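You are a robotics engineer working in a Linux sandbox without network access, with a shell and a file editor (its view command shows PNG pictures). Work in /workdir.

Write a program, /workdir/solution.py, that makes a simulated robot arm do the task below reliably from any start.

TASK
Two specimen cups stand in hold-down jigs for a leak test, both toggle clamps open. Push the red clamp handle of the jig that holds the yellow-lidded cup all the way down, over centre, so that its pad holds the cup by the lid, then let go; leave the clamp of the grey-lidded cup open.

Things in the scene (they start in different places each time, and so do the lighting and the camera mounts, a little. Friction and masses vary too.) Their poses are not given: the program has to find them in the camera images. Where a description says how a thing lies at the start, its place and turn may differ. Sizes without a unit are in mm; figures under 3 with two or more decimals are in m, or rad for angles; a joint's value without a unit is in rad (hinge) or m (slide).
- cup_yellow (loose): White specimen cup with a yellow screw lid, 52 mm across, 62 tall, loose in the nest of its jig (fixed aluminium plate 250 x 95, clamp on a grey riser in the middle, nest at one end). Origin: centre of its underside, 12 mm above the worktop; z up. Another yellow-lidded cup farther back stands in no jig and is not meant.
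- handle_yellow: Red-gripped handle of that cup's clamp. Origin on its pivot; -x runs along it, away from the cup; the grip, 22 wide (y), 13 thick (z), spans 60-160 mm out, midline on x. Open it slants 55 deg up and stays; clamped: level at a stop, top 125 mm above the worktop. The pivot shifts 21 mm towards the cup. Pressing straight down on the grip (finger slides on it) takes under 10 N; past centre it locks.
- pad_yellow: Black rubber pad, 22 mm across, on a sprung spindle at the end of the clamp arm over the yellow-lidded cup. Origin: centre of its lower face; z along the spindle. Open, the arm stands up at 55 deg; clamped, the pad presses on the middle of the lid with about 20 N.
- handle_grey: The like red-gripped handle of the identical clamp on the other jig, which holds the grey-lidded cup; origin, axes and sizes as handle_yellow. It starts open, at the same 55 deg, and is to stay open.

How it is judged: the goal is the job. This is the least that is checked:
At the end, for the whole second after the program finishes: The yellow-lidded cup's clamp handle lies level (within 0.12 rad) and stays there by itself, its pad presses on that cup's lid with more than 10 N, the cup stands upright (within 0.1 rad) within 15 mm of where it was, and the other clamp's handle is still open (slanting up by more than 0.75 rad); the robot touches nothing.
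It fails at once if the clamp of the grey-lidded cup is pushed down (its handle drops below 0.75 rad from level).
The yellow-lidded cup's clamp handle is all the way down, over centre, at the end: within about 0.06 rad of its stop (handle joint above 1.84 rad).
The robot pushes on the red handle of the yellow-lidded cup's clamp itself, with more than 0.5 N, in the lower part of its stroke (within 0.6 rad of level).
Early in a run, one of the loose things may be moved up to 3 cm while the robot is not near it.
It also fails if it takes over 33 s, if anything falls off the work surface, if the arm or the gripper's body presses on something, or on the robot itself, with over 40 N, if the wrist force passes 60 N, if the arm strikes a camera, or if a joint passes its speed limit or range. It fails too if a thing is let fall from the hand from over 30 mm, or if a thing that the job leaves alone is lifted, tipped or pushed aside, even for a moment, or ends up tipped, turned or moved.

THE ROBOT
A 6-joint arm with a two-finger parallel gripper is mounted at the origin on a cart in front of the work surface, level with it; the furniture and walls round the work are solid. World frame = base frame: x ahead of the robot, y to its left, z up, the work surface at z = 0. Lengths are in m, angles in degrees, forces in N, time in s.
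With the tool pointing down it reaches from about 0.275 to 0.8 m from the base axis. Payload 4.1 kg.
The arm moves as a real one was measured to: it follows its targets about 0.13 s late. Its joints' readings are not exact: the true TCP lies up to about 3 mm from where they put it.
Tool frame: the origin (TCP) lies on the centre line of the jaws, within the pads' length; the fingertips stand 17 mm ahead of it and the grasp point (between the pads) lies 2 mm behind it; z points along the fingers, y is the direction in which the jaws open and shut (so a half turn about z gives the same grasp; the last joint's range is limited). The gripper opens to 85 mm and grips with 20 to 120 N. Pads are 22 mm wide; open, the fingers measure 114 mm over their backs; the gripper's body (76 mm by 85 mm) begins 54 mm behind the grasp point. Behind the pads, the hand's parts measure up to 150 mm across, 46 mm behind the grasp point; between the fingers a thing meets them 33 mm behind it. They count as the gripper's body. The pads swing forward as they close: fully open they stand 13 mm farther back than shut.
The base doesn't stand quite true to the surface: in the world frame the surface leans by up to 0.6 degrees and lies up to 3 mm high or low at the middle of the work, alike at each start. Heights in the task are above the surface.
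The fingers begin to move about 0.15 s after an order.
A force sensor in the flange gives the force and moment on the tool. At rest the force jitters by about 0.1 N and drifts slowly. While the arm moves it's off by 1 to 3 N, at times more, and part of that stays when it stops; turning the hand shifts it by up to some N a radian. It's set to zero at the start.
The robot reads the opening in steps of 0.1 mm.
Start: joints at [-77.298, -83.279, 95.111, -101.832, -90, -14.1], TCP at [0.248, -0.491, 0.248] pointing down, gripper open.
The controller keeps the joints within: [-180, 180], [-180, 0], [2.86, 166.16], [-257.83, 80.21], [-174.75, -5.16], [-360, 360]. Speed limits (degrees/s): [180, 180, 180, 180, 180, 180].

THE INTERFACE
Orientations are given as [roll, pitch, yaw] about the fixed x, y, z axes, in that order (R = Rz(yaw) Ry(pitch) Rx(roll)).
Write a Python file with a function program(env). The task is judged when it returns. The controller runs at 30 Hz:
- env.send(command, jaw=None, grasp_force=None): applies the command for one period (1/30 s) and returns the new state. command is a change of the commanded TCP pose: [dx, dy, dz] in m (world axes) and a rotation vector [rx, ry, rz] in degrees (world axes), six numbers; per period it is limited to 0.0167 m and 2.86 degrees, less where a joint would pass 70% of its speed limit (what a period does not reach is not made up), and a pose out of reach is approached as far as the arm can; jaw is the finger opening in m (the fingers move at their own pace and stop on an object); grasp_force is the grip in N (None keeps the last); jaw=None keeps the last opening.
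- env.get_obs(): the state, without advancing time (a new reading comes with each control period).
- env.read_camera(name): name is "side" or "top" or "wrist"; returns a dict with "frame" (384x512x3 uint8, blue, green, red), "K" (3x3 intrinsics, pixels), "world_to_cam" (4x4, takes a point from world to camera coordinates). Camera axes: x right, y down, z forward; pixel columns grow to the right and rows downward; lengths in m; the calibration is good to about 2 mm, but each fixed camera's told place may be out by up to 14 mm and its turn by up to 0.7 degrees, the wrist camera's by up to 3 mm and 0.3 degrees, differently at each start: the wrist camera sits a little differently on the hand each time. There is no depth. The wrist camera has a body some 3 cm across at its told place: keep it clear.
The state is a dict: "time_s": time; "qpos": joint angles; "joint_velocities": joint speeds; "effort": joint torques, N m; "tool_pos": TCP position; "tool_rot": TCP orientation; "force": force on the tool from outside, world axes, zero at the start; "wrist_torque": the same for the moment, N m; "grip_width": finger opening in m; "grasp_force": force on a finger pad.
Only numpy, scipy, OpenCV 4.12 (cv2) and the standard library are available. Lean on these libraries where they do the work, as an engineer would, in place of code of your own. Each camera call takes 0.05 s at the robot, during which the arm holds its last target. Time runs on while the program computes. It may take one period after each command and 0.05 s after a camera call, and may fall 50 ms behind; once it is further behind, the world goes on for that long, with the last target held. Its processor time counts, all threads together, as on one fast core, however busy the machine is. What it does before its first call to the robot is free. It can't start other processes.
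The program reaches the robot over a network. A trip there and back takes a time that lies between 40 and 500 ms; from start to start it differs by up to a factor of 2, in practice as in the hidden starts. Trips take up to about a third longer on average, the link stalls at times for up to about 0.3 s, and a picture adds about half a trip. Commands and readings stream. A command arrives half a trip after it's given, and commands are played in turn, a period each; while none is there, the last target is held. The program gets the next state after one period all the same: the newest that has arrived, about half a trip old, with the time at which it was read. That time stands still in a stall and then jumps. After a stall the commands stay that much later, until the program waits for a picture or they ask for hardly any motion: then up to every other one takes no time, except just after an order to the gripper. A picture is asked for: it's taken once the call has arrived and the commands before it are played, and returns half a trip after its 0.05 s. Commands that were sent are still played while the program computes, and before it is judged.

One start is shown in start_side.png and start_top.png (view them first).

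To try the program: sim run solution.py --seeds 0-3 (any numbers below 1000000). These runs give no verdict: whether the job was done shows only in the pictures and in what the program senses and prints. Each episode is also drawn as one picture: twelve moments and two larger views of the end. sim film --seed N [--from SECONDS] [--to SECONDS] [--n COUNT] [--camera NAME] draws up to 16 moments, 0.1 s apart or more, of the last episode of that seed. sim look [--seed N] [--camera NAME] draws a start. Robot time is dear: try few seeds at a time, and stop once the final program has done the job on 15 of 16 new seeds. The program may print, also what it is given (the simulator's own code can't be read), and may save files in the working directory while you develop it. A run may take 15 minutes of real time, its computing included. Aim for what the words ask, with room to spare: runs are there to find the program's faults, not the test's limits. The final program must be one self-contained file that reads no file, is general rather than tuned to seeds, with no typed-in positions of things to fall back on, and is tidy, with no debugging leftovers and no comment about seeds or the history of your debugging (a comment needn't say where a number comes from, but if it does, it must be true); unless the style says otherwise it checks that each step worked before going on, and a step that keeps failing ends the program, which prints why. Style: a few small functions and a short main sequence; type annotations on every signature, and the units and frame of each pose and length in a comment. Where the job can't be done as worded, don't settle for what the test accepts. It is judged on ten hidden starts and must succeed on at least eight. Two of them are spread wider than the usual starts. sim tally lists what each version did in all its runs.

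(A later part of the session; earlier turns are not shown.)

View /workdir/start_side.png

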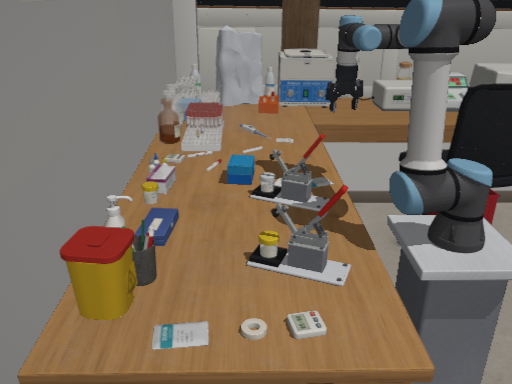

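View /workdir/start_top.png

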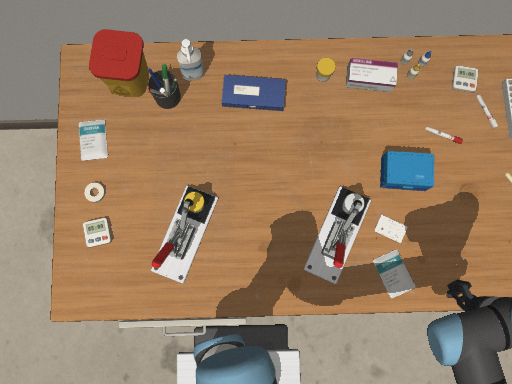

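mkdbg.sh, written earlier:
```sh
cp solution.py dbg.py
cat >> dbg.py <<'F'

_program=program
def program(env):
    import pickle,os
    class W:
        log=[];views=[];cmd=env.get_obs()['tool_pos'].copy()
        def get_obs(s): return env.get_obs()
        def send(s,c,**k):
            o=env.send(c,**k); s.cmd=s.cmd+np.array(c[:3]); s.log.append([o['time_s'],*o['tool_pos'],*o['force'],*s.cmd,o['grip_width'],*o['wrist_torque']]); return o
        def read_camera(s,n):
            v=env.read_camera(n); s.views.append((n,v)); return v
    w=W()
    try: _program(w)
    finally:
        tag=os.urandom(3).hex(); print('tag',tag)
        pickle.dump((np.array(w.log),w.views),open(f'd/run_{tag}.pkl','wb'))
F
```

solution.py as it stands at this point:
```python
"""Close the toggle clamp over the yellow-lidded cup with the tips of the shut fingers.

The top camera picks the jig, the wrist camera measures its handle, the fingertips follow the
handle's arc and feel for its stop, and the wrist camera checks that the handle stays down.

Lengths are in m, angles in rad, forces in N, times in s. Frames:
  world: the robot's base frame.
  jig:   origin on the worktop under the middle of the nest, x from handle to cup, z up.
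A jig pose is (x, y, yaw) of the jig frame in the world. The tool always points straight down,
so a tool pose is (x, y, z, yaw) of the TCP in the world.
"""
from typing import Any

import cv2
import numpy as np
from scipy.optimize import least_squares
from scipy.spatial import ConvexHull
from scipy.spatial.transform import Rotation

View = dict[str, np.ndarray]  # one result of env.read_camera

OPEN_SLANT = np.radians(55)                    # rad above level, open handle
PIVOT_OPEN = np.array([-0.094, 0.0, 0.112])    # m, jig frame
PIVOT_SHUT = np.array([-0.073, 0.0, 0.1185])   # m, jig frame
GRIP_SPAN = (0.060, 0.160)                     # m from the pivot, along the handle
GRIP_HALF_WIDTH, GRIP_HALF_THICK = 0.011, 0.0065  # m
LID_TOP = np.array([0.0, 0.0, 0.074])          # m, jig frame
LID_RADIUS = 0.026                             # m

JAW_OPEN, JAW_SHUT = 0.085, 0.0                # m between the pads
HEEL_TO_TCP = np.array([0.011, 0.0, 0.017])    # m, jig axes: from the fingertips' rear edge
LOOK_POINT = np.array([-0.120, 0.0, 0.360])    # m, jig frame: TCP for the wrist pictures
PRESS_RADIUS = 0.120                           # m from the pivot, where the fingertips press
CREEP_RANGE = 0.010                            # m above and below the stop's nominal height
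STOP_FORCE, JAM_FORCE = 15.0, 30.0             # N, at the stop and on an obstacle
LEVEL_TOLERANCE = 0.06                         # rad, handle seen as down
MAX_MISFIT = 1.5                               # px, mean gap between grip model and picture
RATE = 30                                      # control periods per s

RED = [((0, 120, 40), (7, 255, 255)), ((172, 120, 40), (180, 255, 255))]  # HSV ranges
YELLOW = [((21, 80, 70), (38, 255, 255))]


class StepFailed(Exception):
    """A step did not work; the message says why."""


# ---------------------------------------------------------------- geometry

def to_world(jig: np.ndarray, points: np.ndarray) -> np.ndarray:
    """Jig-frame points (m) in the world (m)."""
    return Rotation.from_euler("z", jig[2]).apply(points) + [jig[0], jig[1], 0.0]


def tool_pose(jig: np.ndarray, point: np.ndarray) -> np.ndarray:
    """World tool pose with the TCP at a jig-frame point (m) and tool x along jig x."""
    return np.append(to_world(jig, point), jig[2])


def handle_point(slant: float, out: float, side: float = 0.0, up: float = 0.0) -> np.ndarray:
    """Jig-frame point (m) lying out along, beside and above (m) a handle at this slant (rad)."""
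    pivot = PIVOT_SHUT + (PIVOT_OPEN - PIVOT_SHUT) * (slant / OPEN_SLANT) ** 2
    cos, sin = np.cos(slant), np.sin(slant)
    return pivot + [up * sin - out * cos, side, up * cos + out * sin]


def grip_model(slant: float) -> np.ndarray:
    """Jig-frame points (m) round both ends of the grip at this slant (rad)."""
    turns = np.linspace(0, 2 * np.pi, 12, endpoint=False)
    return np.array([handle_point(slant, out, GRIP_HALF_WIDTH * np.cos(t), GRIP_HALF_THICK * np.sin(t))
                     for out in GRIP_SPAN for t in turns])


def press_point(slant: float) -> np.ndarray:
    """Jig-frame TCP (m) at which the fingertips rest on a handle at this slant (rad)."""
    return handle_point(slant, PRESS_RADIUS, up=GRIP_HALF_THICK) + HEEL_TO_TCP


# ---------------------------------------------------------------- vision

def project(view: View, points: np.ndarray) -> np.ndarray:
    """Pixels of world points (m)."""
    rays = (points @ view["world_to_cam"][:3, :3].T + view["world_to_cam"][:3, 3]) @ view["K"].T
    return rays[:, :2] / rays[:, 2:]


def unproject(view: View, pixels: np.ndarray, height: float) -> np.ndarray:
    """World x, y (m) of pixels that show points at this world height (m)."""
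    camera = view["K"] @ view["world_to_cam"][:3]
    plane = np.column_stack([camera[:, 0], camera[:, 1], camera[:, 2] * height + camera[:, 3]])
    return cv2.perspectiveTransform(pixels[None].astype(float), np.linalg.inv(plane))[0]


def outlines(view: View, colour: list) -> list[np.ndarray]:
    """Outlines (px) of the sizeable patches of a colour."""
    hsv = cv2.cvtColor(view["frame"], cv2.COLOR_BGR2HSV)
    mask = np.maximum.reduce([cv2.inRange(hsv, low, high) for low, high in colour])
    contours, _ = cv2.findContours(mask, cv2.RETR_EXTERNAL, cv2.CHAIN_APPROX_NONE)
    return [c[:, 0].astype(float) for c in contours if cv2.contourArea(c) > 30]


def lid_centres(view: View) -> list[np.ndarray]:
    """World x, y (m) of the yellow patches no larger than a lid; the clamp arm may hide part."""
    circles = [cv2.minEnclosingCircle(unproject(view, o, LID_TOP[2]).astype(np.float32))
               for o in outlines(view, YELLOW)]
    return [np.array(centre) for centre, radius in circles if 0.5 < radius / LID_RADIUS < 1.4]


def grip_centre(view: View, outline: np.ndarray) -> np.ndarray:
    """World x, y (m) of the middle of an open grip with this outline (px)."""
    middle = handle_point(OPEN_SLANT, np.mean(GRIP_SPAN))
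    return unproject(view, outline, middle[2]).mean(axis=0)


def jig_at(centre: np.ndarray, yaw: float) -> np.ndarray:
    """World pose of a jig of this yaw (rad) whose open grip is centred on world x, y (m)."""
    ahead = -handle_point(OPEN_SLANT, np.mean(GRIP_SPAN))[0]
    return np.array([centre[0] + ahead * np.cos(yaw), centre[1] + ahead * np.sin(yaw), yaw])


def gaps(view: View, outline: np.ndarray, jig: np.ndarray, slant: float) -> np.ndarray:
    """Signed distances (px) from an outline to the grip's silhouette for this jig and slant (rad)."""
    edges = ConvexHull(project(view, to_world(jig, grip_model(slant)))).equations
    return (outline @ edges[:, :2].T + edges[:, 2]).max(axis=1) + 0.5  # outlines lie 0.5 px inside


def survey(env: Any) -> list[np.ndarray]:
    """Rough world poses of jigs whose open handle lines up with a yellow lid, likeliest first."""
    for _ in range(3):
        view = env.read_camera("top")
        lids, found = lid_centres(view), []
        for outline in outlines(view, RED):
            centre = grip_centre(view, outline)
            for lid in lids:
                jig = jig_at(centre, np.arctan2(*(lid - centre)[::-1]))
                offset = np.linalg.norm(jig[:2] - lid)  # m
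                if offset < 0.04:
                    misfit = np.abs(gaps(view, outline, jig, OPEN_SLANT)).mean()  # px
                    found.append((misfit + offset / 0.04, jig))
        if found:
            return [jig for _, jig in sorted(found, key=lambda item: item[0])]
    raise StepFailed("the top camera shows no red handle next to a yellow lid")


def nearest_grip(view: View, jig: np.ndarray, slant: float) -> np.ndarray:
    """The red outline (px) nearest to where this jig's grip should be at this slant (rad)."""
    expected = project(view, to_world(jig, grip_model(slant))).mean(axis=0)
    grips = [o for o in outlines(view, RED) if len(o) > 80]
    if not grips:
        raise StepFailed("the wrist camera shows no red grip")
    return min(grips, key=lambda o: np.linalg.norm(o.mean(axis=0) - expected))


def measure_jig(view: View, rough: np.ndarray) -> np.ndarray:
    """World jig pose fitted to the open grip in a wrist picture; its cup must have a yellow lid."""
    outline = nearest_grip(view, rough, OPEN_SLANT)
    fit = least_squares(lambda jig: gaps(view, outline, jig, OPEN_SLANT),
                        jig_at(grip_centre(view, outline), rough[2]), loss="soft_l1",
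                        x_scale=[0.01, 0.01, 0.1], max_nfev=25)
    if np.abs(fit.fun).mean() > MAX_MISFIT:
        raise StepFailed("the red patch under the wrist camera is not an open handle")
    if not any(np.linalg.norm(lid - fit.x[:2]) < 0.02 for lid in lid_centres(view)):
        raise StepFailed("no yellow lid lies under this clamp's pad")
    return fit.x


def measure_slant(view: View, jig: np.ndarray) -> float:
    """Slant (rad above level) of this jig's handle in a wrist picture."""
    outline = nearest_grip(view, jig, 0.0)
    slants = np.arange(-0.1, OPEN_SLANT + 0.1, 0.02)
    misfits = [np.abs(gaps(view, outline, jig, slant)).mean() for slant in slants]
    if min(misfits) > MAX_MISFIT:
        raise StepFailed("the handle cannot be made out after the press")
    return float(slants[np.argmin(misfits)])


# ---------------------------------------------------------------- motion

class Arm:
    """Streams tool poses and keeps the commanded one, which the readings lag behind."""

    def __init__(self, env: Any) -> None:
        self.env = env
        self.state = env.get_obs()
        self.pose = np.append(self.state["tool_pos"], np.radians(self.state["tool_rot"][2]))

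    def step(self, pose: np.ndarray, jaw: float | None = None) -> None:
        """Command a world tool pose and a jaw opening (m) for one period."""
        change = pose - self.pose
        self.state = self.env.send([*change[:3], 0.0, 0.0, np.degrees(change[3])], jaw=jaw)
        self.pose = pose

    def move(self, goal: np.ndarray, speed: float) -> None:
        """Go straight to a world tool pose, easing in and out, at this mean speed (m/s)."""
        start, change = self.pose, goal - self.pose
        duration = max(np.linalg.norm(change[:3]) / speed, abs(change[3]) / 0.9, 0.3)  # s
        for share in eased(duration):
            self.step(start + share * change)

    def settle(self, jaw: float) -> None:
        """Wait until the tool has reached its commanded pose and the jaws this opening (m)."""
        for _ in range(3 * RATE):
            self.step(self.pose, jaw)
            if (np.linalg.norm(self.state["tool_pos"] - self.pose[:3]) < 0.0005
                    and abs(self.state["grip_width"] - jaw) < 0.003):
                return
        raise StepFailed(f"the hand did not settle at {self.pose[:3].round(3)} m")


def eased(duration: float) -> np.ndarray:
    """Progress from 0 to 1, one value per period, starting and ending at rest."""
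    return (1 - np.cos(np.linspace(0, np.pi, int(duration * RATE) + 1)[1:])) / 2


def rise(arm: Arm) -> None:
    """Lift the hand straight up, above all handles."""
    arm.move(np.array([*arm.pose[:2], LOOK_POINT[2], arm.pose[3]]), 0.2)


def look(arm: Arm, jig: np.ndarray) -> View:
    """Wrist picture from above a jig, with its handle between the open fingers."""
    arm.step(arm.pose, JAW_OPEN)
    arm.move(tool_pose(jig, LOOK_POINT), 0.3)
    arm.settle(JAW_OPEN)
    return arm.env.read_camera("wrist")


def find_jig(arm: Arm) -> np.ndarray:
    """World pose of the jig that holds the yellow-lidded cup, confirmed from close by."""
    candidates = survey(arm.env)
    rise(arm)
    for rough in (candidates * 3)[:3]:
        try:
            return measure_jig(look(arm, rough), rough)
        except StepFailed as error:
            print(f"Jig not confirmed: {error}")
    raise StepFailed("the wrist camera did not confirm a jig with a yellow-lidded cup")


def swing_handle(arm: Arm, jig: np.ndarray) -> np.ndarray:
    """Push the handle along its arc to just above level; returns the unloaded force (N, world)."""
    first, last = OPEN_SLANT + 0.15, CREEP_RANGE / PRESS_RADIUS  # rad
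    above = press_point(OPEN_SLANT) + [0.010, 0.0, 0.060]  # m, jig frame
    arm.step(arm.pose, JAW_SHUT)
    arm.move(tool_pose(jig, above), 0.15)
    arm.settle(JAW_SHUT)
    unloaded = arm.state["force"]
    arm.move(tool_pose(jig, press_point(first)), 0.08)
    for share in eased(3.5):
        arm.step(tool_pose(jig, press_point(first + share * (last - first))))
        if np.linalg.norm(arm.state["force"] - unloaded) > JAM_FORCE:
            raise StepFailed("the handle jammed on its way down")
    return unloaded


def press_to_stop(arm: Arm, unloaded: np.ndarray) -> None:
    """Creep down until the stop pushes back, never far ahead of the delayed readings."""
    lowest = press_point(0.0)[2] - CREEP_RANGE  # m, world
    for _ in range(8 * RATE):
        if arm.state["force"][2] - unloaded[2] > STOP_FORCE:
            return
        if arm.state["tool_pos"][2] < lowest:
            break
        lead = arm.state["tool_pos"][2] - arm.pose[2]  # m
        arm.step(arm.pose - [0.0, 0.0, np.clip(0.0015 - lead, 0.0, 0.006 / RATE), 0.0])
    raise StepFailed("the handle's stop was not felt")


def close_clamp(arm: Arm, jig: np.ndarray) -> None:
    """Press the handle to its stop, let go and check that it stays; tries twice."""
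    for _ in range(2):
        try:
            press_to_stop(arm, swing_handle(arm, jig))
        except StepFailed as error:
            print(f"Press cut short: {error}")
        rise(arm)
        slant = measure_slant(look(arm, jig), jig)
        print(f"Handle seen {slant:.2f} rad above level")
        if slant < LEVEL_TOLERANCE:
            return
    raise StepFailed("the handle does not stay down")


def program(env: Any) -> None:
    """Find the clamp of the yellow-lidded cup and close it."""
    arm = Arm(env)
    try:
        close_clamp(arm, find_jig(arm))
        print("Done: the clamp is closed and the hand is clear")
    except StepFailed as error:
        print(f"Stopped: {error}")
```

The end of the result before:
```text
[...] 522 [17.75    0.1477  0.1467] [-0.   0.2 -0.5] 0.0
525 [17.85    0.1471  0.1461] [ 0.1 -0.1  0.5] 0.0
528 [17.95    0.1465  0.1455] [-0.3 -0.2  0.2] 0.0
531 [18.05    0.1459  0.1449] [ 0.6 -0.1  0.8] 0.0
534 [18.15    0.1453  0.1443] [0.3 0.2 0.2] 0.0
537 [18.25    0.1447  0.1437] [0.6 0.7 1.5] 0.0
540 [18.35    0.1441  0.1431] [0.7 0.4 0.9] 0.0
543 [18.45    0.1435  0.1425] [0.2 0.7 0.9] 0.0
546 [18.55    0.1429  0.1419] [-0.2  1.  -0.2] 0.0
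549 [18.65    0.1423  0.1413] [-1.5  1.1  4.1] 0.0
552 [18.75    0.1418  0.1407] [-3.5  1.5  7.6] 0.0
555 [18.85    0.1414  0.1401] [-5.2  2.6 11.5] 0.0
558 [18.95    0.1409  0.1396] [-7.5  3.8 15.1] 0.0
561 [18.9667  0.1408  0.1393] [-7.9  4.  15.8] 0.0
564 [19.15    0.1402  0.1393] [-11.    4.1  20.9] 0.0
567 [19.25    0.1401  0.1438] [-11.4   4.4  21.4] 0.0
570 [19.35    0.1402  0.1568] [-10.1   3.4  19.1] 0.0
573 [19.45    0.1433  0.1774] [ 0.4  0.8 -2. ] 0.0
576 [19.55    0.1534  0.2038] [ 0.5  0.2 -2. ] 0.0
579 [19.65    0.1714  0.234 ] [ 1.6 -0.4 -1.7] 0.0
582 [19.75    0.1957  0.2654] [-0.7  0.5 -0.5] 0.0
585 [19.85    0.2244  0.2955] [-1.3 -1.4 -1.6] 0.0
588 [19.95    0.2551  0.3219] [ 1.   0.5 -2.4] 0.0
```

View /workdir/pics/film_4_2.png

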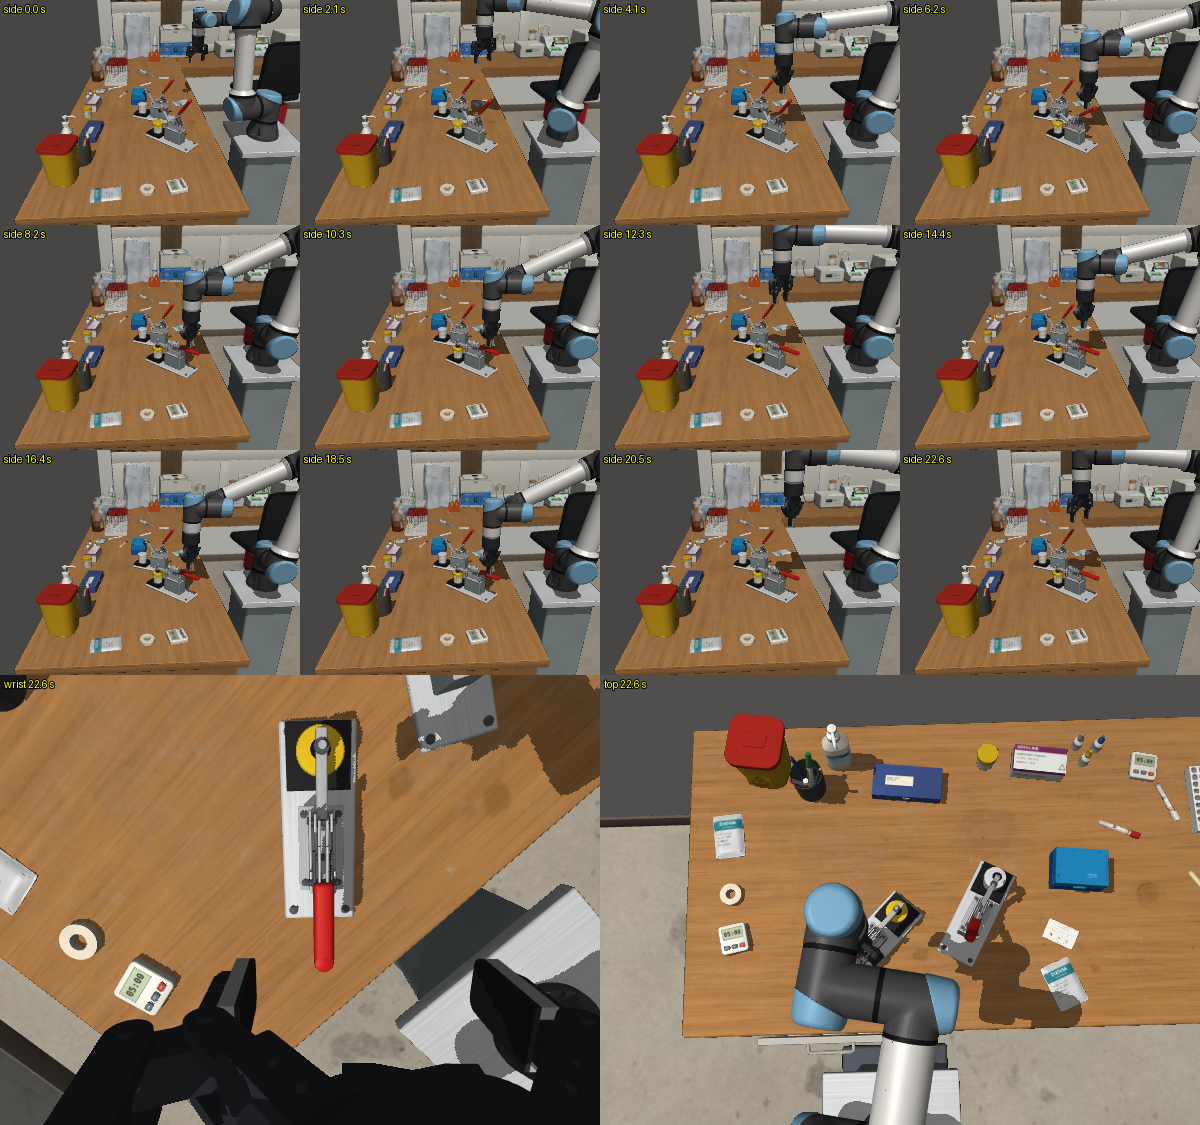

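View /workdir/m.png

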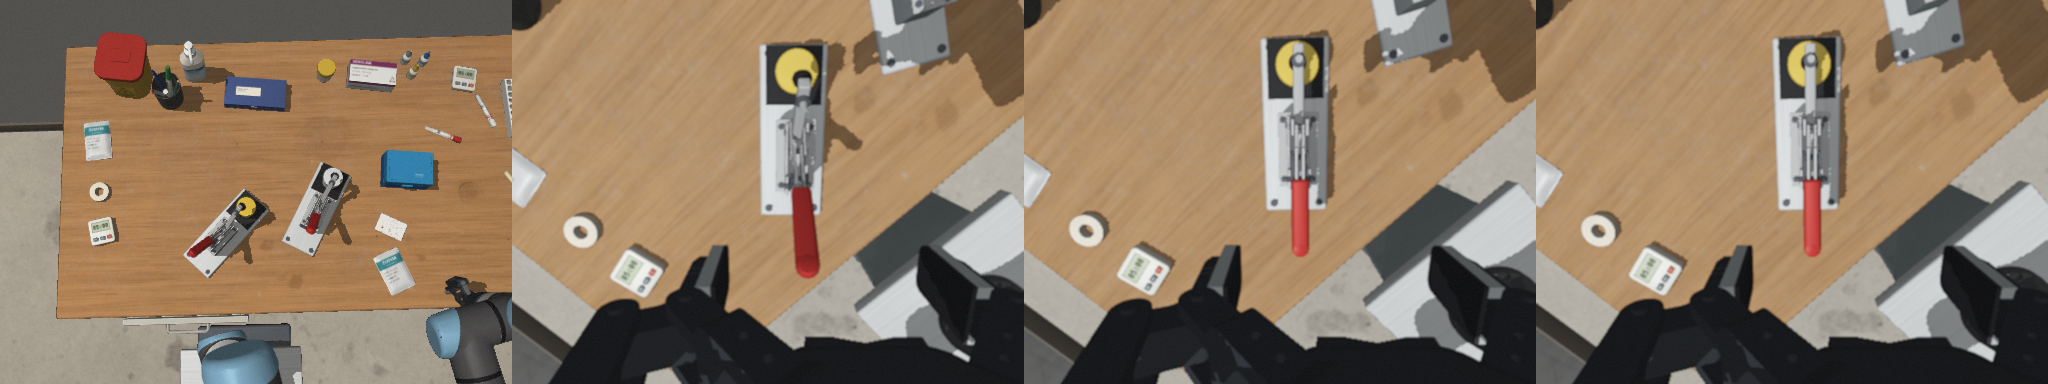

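```bash
cd /workdir; cat > t4.py <<'E'
import pickle,numpy as np,cv2,solution as S
from scipy.optimize import least_squares
np.set_printoptions(precision=4,suppress=True)
L,V=pickle.load(open('d/run_3272cb.pkl','rb'))
vo,vs=V[1][1],V[2][1]
rough=np.array([.529,-.021,-.76]); j=S.measure_jig(vo,rough); print(j,S.lid_centres(vo),S.lid_centres(vs))
oo,os_=S.nearest_grip(vo,j,S.OPEN_SLANT),S.nearest_grip(vs,j,0)
def setm(p):
    rl,w,t=p
    def gm(slant):
        turns=np.linspace(0,2*np.pi,12,endpoint=False)
        return np.array([S.handle_point(slant,o,k*w*np.cos(a),k*t*np.sin(a)) for o,k in [(.06,1),(.16-rl,1),(.16-.3*rl,.71),(.16,.2)] for a in turns])
    S.grip_model=gm
def res(x):
    setm(x[3:6]); S.PIVOT_OPEN[2]=x[6]
    return np.r_[S.gaps(vo,oo,x[:3],S.OPEN_SLANT),S.gaps(vs,os_,x[:3],0)]
f=least_squares(res,np.r_[j,.01,.011,.0065,.112],x_scale=.01);print(f.x,abs(f.fun).mean());res(f.x)
j=f.x[:3]
print([(round(s,2),round(abs(S.gaps(vs,os_,j,s)).mean(),2)) for s in np.arange(-.1,.4,.04).tolist()])
I=[]
for v,s in((vo,S.OPEN_SLANT),(vs,0)):
    im=cv2.resize(v['frame'],None,fx=6,fy=6,interpolation=cv2.INTER_NEAREST)
    cv2.polylines(im,[cv2.convexHull((S.project(v,S.to_world(j,S.grip_model(s)))*6+2.5).round().astype('i4'))],True,(0,255,0));I.append(im[1000:1750,1500:2000])
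cv2.imwrite('m.png',np.hstack(I))
E
python3 t4.py
```

View /workdir/m.png

```text
[ 0.5125 -0.0256 -0.7798] [array([ 0.5146, -0.023 ])] [array([ 0.5137, -0.0227])]
[ 0.5121 -0.0222 -0.7607  0.0078  0.0103  0.0068  0.1056] 0.39712682714829706
[(-0.1, np.float64(1.18)), (-0.06, np.float64(0.78)), (-0.02, np.float64(0.44)), (0.02, np.float64(0.41)), (0.06, np.float64(0.57)), (0.1, np.float64(0.86)), (0.14, np.float64(1.12)), (0.18, np.float64(1.34)), (0.22, np.float64(1.57)), (0.26, np.float64(1.75)), (0.3, np.float64(1.93)), (0.34, np.float64(2.1)), (0.38, np.float64(2.26))]
```

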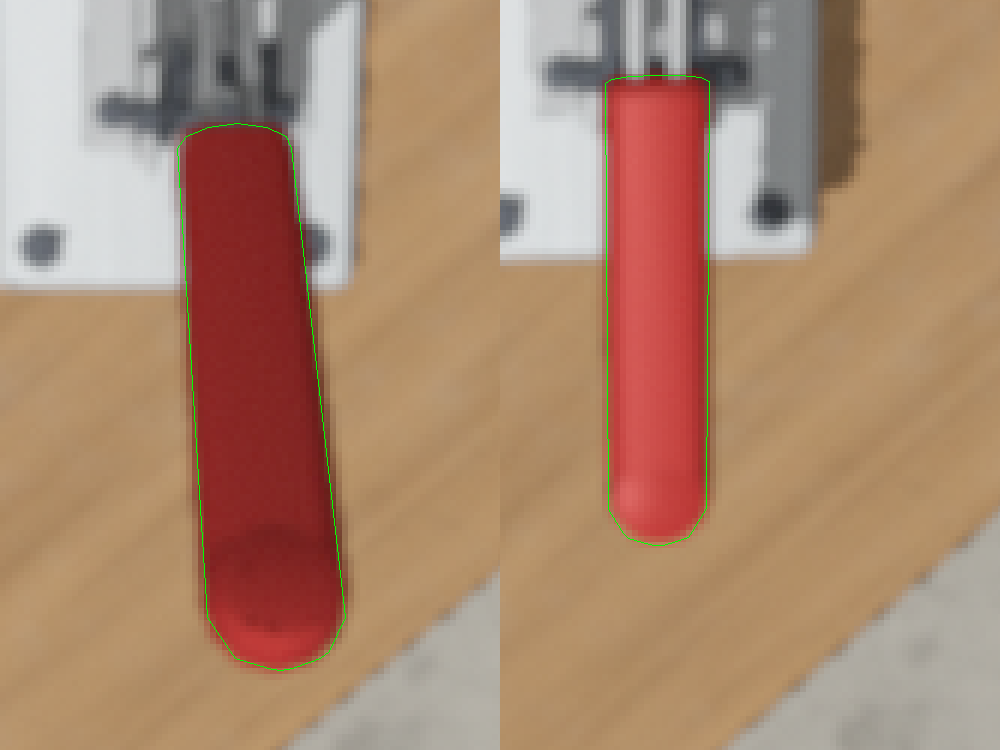

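```bash
cd /workdir; python3 - <<'E'
s=open('solution.py').read()
def rep(a,b):
    global s
    assert a in s,a
    s=s.replace(a,b)
rep("0.0, 0.112])","0.0, 0.107])")
rep('''GRIP_SPAN = (0.060, 0.160)                     # m from the pivot, along the handle
''','''GRIP_MIDDLE = 0.110                            # m from the pivot, along the handle
# The grip and its rounded end: (m from the pivot, share of the full cross-section).
GRIP_PROFILE = [(0.060, 1.0), (0.152, 1.0), (0.1577, 0.7), (0.160, 0.2)]
''')
s=s.replace("np.mean(GRIP_SPAN)","GRIP_MIDDLE")
rep('''round both ends of the grip at this slant (rad)."""
    turns = np.linspace(0, 2 * np.pi, 12, endpoint=False)
    return np.array([handle_point(slant, out, GRIP_HALF_WIDTH * np.cos(t), GRIP_HALF_THICK * np.sin(t))
                     for out in GRIP_SPAN for t in turns])''','''on the surface of the grip at this slant (rad)."""
    turns = np.linspace(0, 2 * np.pi, 12, endpoint=False)
    section = np.column_stack([GRIP_HALF_WIDTH * np.cos(turns), GRIP_HALF_THICK * np.sin(turns)])
    return np.array([handle_point(slant, out, side, up)
                     for out, share in GRIP_PROFILE for side, up in share * section])''')
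rep("15.0, 30.0 ","12.0, 30.0 ")
rep("LEVEL_TOLERANCE = 0.06                         # rad, handle seen as down","MAX_SHUT_SLANT = 0.15                          # rad; a picture from above gives slant only roughly")
rep("range(8 * RATE)","range(10 * RATE)")
rep("0.0015 - lead","0.002 - lead")
rep('''        try:
            press_to_stop(arm, swing_handle(arm, jig))
        except StepFailed as error:
            print(f"Press cut short: {error}")
        rise(arm)
''','''        try:
            press_to_stop(arm, swing_handle(arm, jig))
        except StepFailed as error:
            print(f"Press cut short: {error}")
            continue
        finally:
            rise(arm)
''')
rep("LEVEL_TOLERANCE","MAX_SHUT_SLANT")
rep('"the handle does not stay down"','"two presses did not leave the handle down at its stop"')
open('solution.py','w').write(s)
E
rm pics/look_*; for s in $(seq 100 139); do sim look --seed $s --camera top; done | awk '{print $2}' > looks.txt
cat > t5.py <<'E'
import pickle,numpy as np,cv2,solution as S
np.set_printoptions(precision=3,suppress=True)
c=pickle.load(open('d/start_1.pkl','rb'))['top'];I=[]
for p in open('looks.txt').read().split():
    v=dict(c,frame=cv2.imread(p))
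    class E:
        def read_camera(s,n): return v
    im=v['frame'].copy()
    try:
        J=S.survey(E()); print(p[-7:],J,'r=%.3f'%np.hypot(*S.tool_pose(J[0],S.press_point(0))[:2]))
        cv2.line(im,*[tuple(q) for q in S.project(v,S.to_world(J[0],np.array([S.LID_TOP,S.handle_point(S.OPEN_SLANT,.11)]))).astype(int).tolist()],(0,255,0),1)
    except S.StepFailed as e: print(p,e)
    I.append(im[90:310,90:400])
cv2.imwrite('m.png',np.vstack([np.hstack(I[k:k+5]) for k in range(0,40,5)]))
E
python3 t5.py
```

View /workdir/m.png

```text
_11.png [array([ 0.635,  0.136, -0.1  ])] r=0.479
_12.png [array([ 0.494, -0.179,  0.173])] r=0.379
_13.png [array([ 0.605,  0.13 , -0.18 ])] r=0.456
_14.png [array([ 0.664, -0.1  ,  0.228])] r=0.506
_15.png [array([ 0.674,  0.05 , -0.545])] r=0.539
_16.png [array([ 0.631,  0.226, -0.054])] r=0.508
_17.png [array([ 0.564, -0.184, -0.097])] r=0.417
_18.png [array([0.651, 0.108, 0.279])] r=0.480
_19.png [array([ 0.643,  0.081, -0.537])] r=0.517
_20.png [array([ 0.553, -0.266, -0.304])] r=0.434
_21.png [array([ 0.558, -0.038,  0.382])] r=0.403
_22.png [array([0.664, 0.128, 0.432])] r=0.502
_23.png [array([ 0.614,  0.025, -0.81 ])] r=0.513
_24.png [array([0.6  , 0.265, 0.45 ])] r=0.474
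_25.png [array([ 0.593, -0.204, -0.263])] r=0.445
_26.png [array([ 0.456, -0.141,  0.156])] r=0.324
_27.png [array([0.459, 0.242, 0.676])] r=0.342
_28.png [array([ 0.595,  0.173, -0.293])] r=0.477
_29.png [array([ 0.569, -0.248, -0.176])] r=0.446
_30.png [array([ 0.62 ,  0.211, -0.17 ])] r=0.502
_31.png [array([ 0.574,  0.029, -0.084])] r=0.395
_32.png [array([0.535, 0.113, 0.25 ])] r=0.365
_33.png [array([ 0.644,  0.203, -0.285])] r=0.534
_34.png [array([ 0.597, -0.183, -0.54 ])] r=0.450
_35.png [array([ 0.578, -0.257, -0.169])] r=0.459
_36.png [array([ 0.578,  0.096, -0.393])] r=0.442
_37.png [array([0.615, 0.24 , 0.724])] r=0.493
_38.png [array([0.657, 0.076, 0.554])] r=0.503
_39.png [array([ 0.572, -0.192,  0.21 ])] r=0.457
_40.png [array([ 0.616, -0.234, -0.137])] r=0.484
_41.png [array([ 0.637, -0.127, -0.21 ]), array([ 0.624, -0.114, -1.172])] r=0.467
_42.png [array([ 0.646,  0.216, -0.132])] r=0.524
_43.png [array([ 0.646, -0.116,  0.54 ])] r=0.533
_44.png [array([0.631, 0.127, 0.107])] r=0.463
_45.png [array([ 0.634, -0.251, -0.173])] r=0.505
_46.png [array([0.583, 0.205, 0.649])] r=0.448
_47.png [array([0.527, 0.258, 0.446])] r=0.405
_48.png [array([ 0.679,  0.141, -0.078])] r=0.522
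_49.png [array([0.581, 0.123, 0.112])] r=0.413
_50.png [array([ 0.597,  0.012, -0.414])] r=0.439
```

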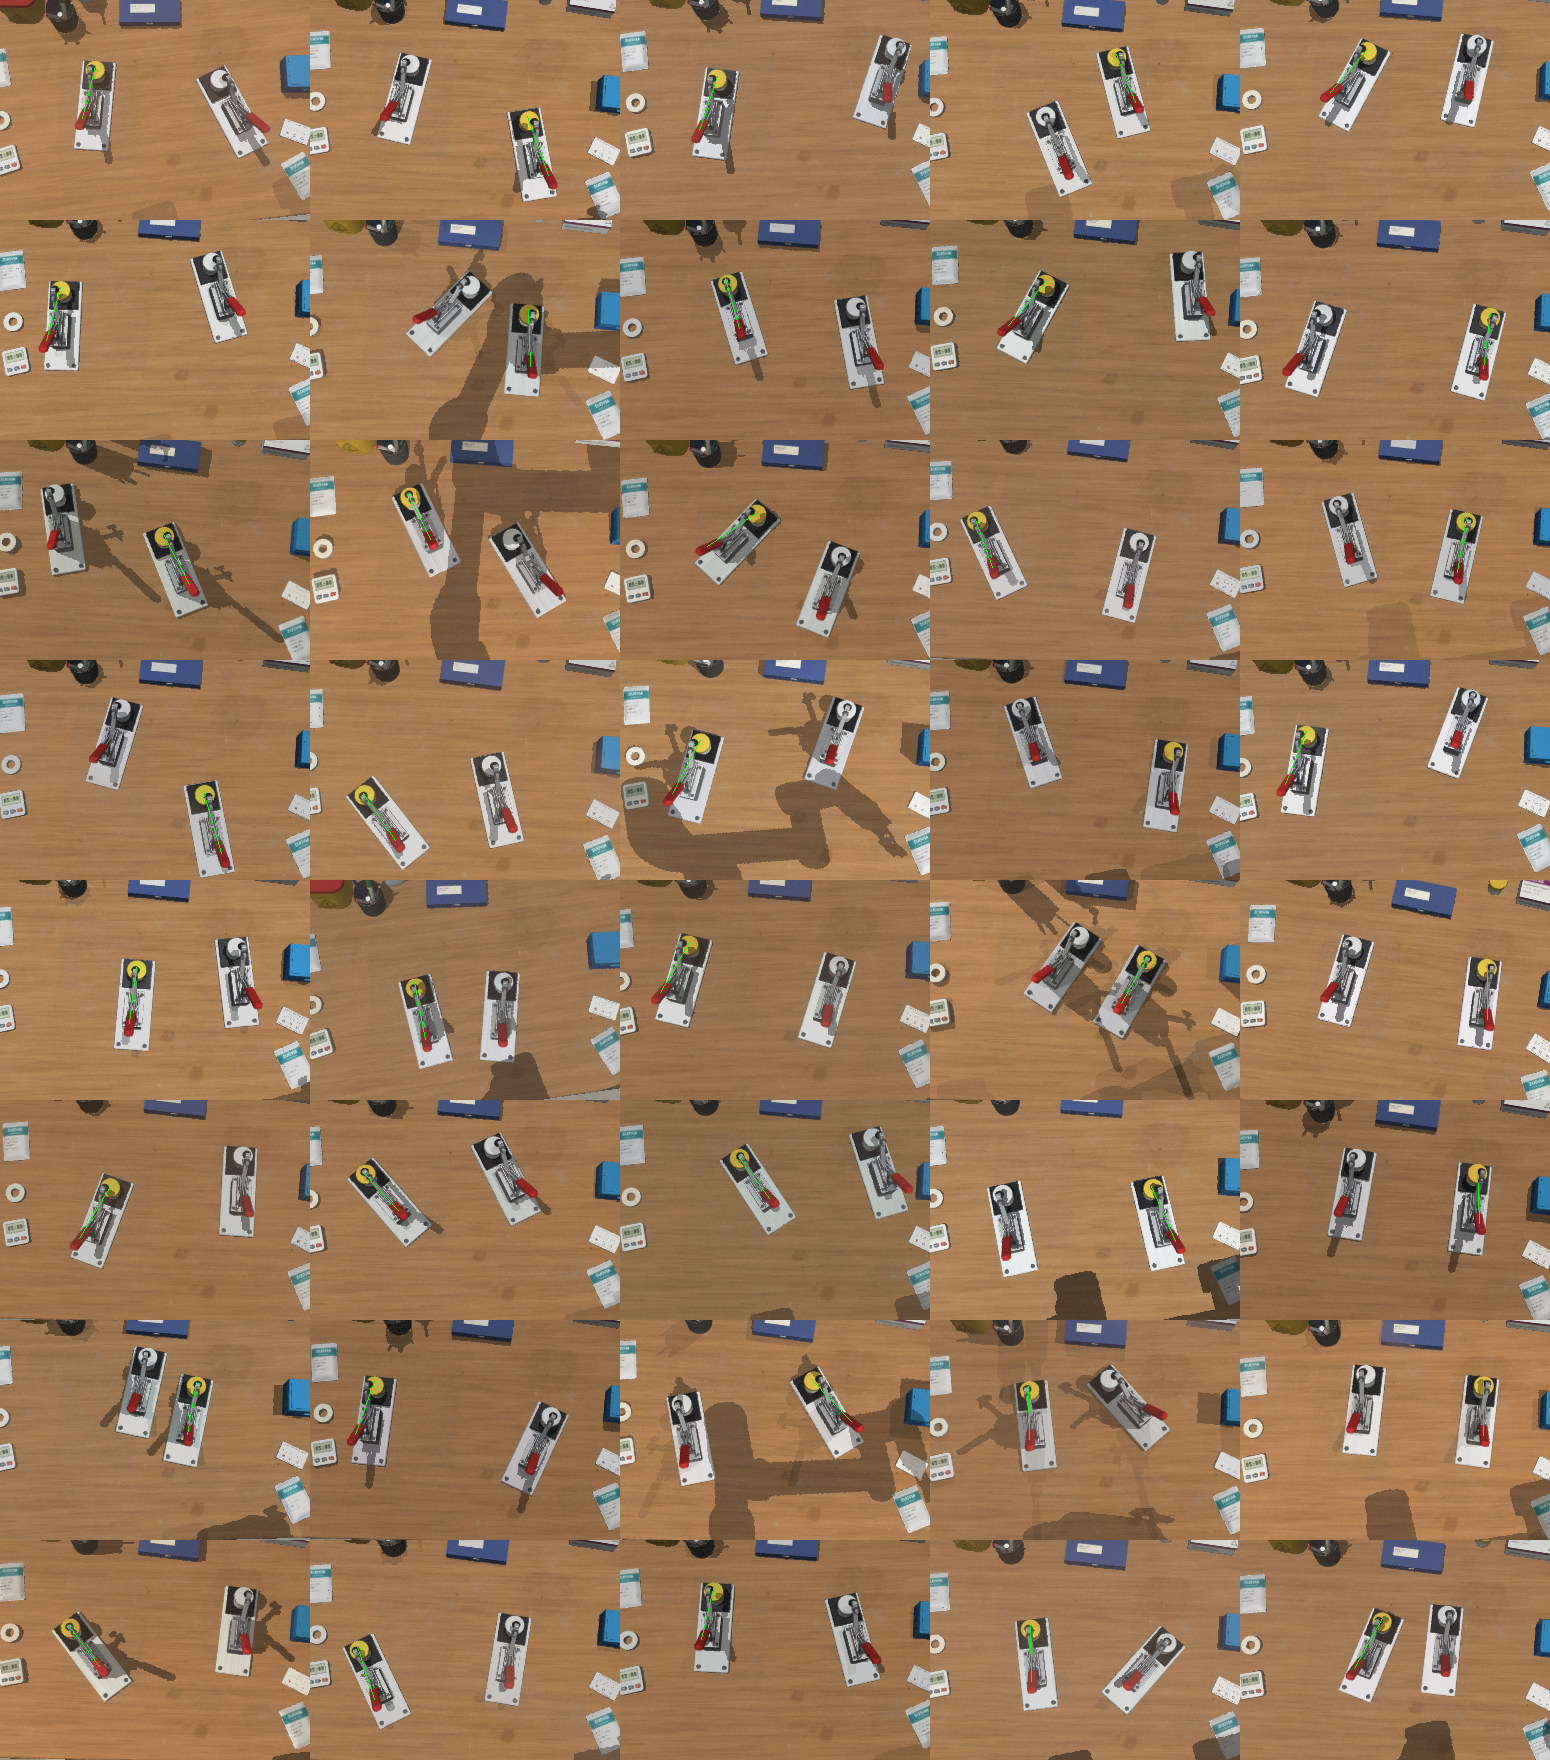

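```bash
cd /workdir; cat > t6.py <<'E'
import pickle,numpy as np,cv2,solution as S
c=pickle.load(open('d/start_1.pkl','rb'))['top'];R=[]
for p in open('looks.txt').read().split():
    v=dict(c,frame=cv2.imread(p));h=cv2.cvtColor(v['frame'],cv2.COLOR_BGR2HSV).astype(int)
    class E:
        def read_camera(s,n): return v
    J=S.survey(E())[0]; a,b=S.project(v,S.to_world(J,np.array([S.LID_TOP,S.handle_point(S.OPEN_SLANT,.11)]))).round().astype(int)
    l=h[a[1]-7:a[1]+8,a[0]-7:a[0]+8].reshape(-1,3);l=l[l[:,1]>120];g=h[b[1]-1:b[1]+2,b[0]-1:b[0]+2].reshape(-1,3);g[:,0]=(g[:,0]+90)%180-90
    t=h[110:130,290:370].reshape(-1,3)
    R.append([*np.median(l,0),*np.median(g,0),*np.percentile(t[:,0],[1,99]),np.median(t[:,1])])
print(np.min(R,0),np.max(R,0),sep='\n')
E
python3 t6.py; sh mkdbg.sh; for s in 115 130 111 135; do sim run dbg.py --seeds $s; done
```

```text
[ 22. 166. 147.   0. 157. 109.   0.  15. 123.]
[ 28.   178.   227.     3.   202.   175.    14.   143.07 136.  ]
seed 115: ran (12.73 s)
  peaks (forces smoothed over 0.04 s; joint_speed as a share of its limit): {'wrist_N': 18.36, 'joint_speed': 0.28}
  printed:
    Handle seen -0.02 rad above level
    Done: the clamp is closed and the hand is clear
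    tag 598e10
seed 115 drawn, picture: /workdir/pics/film_5_115.png
1 run
seed 130: ran (12.76 s)
  peaks (forces smoothed over 0.04 s; joint_speed as a share of its limit): {'wrist_N': 17.34, 'joint_speed': 0.3}
  printed:
    Handle seen 0.00 rad above level
    Done: the clamp is closed and the hand is clear
    tag dfbd89
seed 130 drawn, picture: /workdir/pics/film_6_130.png
1 run
seed 111: ran (13.73 s)
  peaks (forces smoothed over 0.04 s; joint_speed as a share of its limit): {'wrist_N': 19.2, 'joint_speed': 0.33}
  printed:
    Handle seen 0.00 rad above level
    Done: the clamp is closed and the hand is clear
    tag 48b3c9
seed 111 drawn, picture: /workdir/pics/film_7_111.png
1 run
seed 135: ran (13.56 s)
  peaks (forces smoothed over 0.04 s; joint_speed as a share of its limit): {'wrist_N': 18.15, 'joint_speed': 0.37}
  printed:
    Handle seen 0.00 rad above level
    Done: the clamp is closed and the hand is clear
    tag 24edc7
seed 135 drawn, picture: /workdir/pics/film_8_135.png
1 run
```

View /workdir/pics/film_6_130.png

```bash
cd /workdir; cat > t7.py <<'E'
import pickle,sys,numpy as np,cv2,solution as S
np.set_printoptions(precision=4,suppress=True,linewidth=150);I=[]
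for t in sys.argv[1:]:
    L,V=pickle.load(open(f'd/run_{t}.pkl','rb'))
    class E:
        def read_camera(s,n): return V[0][1]
    r=S.survey(E())[0];v=V[1][1];j=S.measure_jig(v,r);o=S.nearest_grip(v,j,S.OPEN_SLANT);w=V[-1][1]
    h=cv2.cvtColor(v['frame'],cv2.COLOR_BGR2HSV);m=np.zeros(h.shape[:2],'uint8');cv2.fillPoly(m,[o.astype('i4')],1);g=h[cv2.erode(m,np.ones((3,3)))>0].astype(int);g[:,0]=(g[:,0]+90)%180-90
    a=S.project(v,S.to_world(j,S.LID_TOP[None]))[0].astype(int);l=h[a[1]-14:a[1]-6,a[0]-8:a[0]+8].reshape(-1,3)
    k=np.argmin(L[:,3]);hump=L[(L[:,3]<.2)&(L[:,3]>.15)&(np.arange(len(L))<k),6].max()
    print(t,'rough err',j-r,'misfit %.2f %.2f'%(abs(S.gaps(v,o,j,S.OPEN_SLANT)).mean(),abs(S.gaps(w,S.nearest_grip(w,j,0),j,0)).mean()),'lid',min(np.linalg.norm(l_-j[:2]) for l_ in S.lid_centres(v)).round(4),'zmin %.4f hump %.1f'%(L[k,3],hump),'grip H,Smin',np.percentile(g[:,0],99),np.percentile(g[:,1],1),'lid',np.median(l,0))
    I.append(np.vstack([v['frame'][:330,150:450],w['frame'][:330,150:450]]))
cv2.imwrite('m.png',np.hstack(I))
E
python3 t7.py 598e10 dfbd89 48b3c9 24edc7 3272cb; sim film --seed 130 --from 4 --to 10.5 --n 12 --camera wrist
```

View /workdir/m.png

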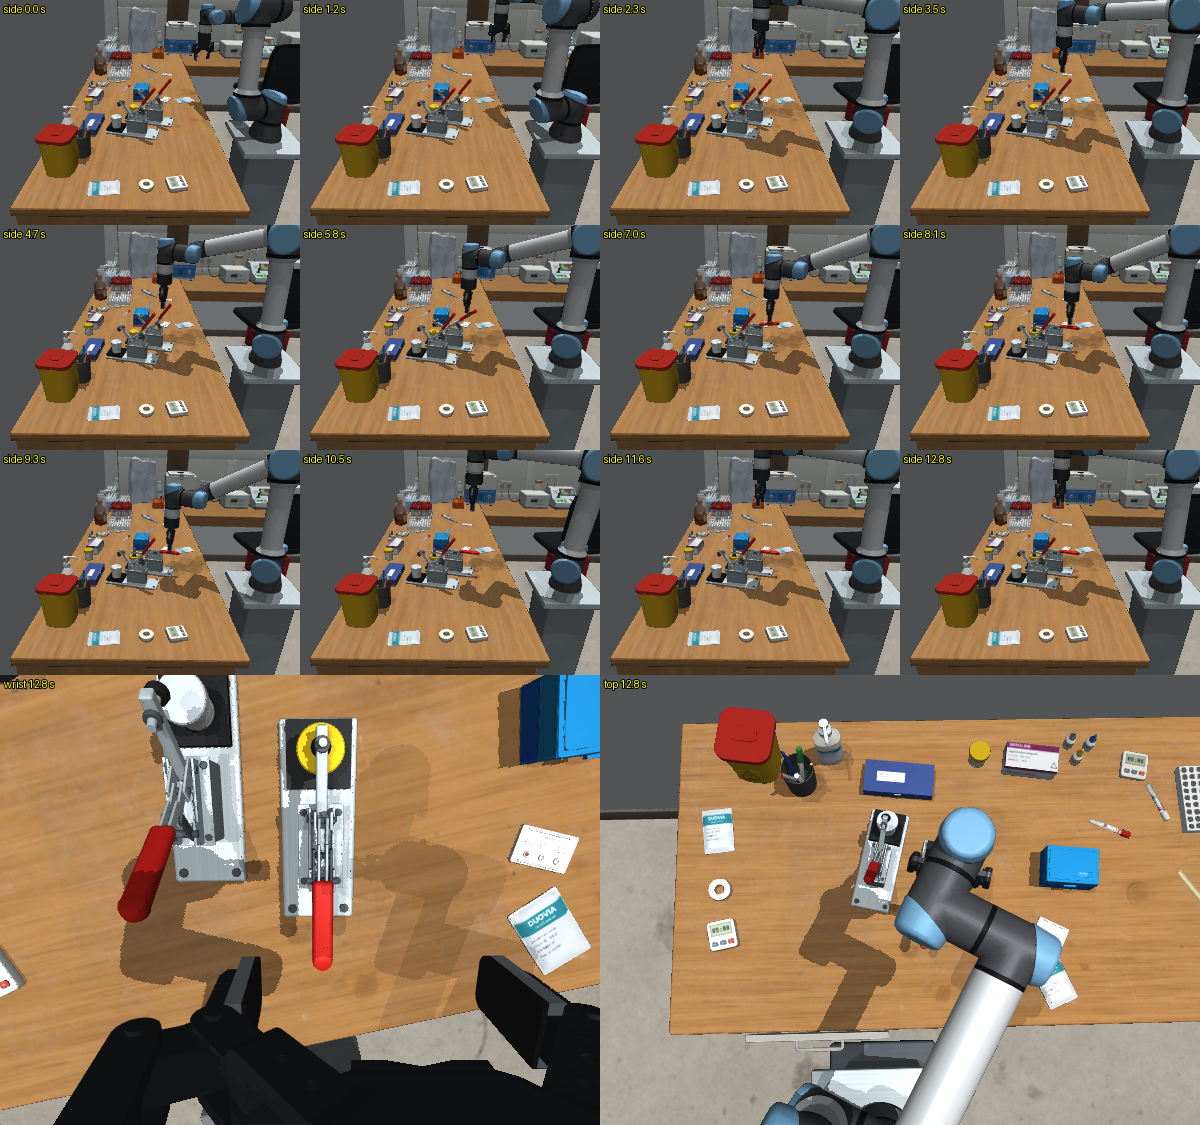

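```text
598e10 rough err [0.0097 0.0029 0.0079] misfit 0.86 1.05 lid 0.0013 zmin 0.1416 hump 4.8 grip H,Smin 1.0 185.0 lid [ 29. 125. 217.]
dfbd89 rough err [-0.0056 -0.0095 -0.0104] misfit 0.59 0.74 lid 0.003 zmin 0.1412 hump 5.2 grip H,Smin 1.0 179.0 lid [ 28. 124. 231.]
48b3c9 rough err [-0.0045  0.017   0.0168] misfit 0.80 0.85 lid 0.0016 zmin 0.1405 hump 5.1 grip H,Smin 4.0 145.0 lid [ 23. 141. 184.]
24edc7 rough err [ 0.0065  0.007  -0.0045] misfit 0.55 0.70 lid 0.0027 zmin 0.1407 hump 4.2 grip H,Smin 2.0 170.0 lid [ 23. 120. 227.]
3272cb rough err [-0.0185 -0.0036 -0.0168] misfit 0.63 0.94 lid 0.0045 zmin 0.1401 hump 5.2 grip H,Smin 1.0 180.0 lid [ 25. 134. 220.]
picture: /workdir/pics/part_0_130.png
```

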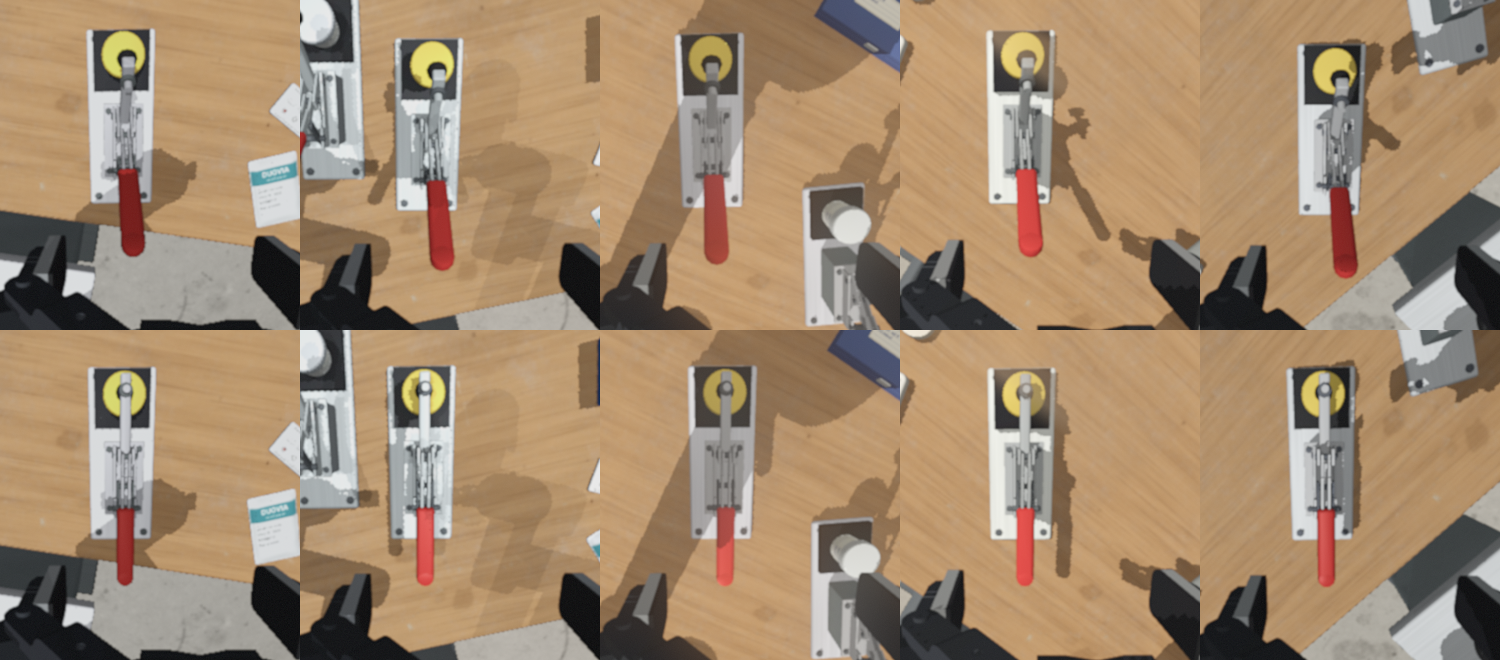

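View /workdir/pics/part_0_130.png

```bash
cd /workdir; cat > t8.py <<'E'
import pickle,glob,numpy as np,cv2,solution as S
c=pickle.load(open('d/start_1.pkl','rb'))['top']
tops=[dict(c,frame=cv2.imread(p)) for p in open('looks.txt').read().split()]
def sv(v):
    class E:
        def read_camera(s,n): return v
    return S.survey(E())[0]
ref=[sv(v) for v in tops]
runs=[pickle.load(open(p,'rb'))[1] for p in glob.glob('d/run_*')]
rr=[(V[1][1],V[-1][1],sv(V[0][1])) for V in runs]; rr=[(a,b,r,S.measure_jig(a,r)) for a,b,r in rr]
def tint(v,g,h): return dict(v,frame=np.clip(v['frame']*np.array(g)+h,0,255).astype('uint8'))
T={'warm':([.88,.96,1.06],0),'warmer':([.8,.93,1.1],0),'cool':([1.12,1.02,.94],0),'green':([1,1.07,.97],0),'dark':([.5]*3,0),'bright':([1.35]*3,0),'haze':([.85]*3,35)}
for yl,rs,rh,mm in [(21,120,7,1.5),(20,90,7,2),(19,90,7,2),(18,90,7,2),(19,90,6,2),(19,90,8,2)]:
    S.YELLOW=[((yl,70,50),(40,255,255))];S.RED=[((0,rs,35),(rh,255,255)),((172,rs,35),(180,255,255))];S.MAX_MISFIT=mm;out={}
    for n,(g,h) in T.items():
        a=b=0
        for v,r in zip(tops,ref):
            try: a+=np.linalg.norm(sv(tint(v,g,h))[:2]-r[:2])>.02
            except S.StepFailed: a+=1
        for v,w,r,j in rr:
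            try:
                k=S.measure_jig(tint(v,g,h),r); b+=np.linalg.norm(S.tool_pose(k,S.press_point(0))[:2]-S.tool_pose(j,S.press_point(0))[:2])>.003 or S.measure_slant(tint(w,g,h),k)>.15
            except S.StepFailed: b+=1
        out[n]=(int(a),int(b))
    print(yl,rs,rh,out)
E
python3 t8.py
```

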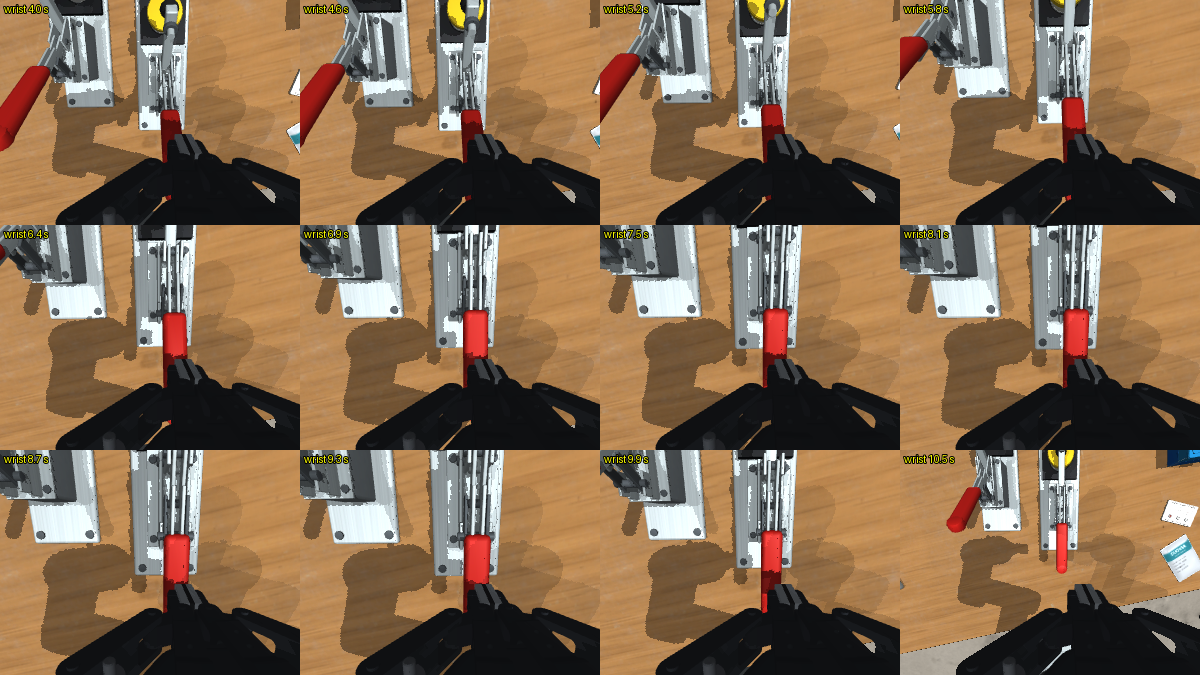

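```text
21 120 7 {'warm': (10, 2), 'warmer': (32, 3), 'cool': (0, 0), 'green': (0, 4), 'dark': (0, 0), 'bright': (0, 0), 'haze': (0, 1)}
20 90 7 {'warm': (1, 0), 'warmer': (19, 3), 'cool': (0, 0), 'green': (6, 5), 'dark': (0, 0), 'bright': (0, 0), 'haze': (0, 0)}
19 90 7 {'warm': (0, 0), 'warmer': (2, 0), 'cool': (0, 0), 'green': (35, 5), 'dark': (0, 0), 'bright': (0, 0), 'haze': (0, 0)}
18 90 7 {'warm': (0, 0), 'warmer': (0, 0), 'cool': (0, 0), 'green': (40, 5), 'dark': (0, 0), 'bright': (0, 0), 'haze': (0, 0)}
19 90 6 {'warm': (0, 0), 'warmer': (2, 0), 'cool': (0, 0), 'green': (35, 5), 'dark': (0, 0), 'bright': (0, 0), 'haze': (0, 0)}
19 90 8 {'warm': (0, 0), 'warmer': (2, 0), 'cool': (0, 0), 'green': (35, 5), 'dark': (0, 0), 'bright': (0, 0), 'haze': (0, 0)}
```

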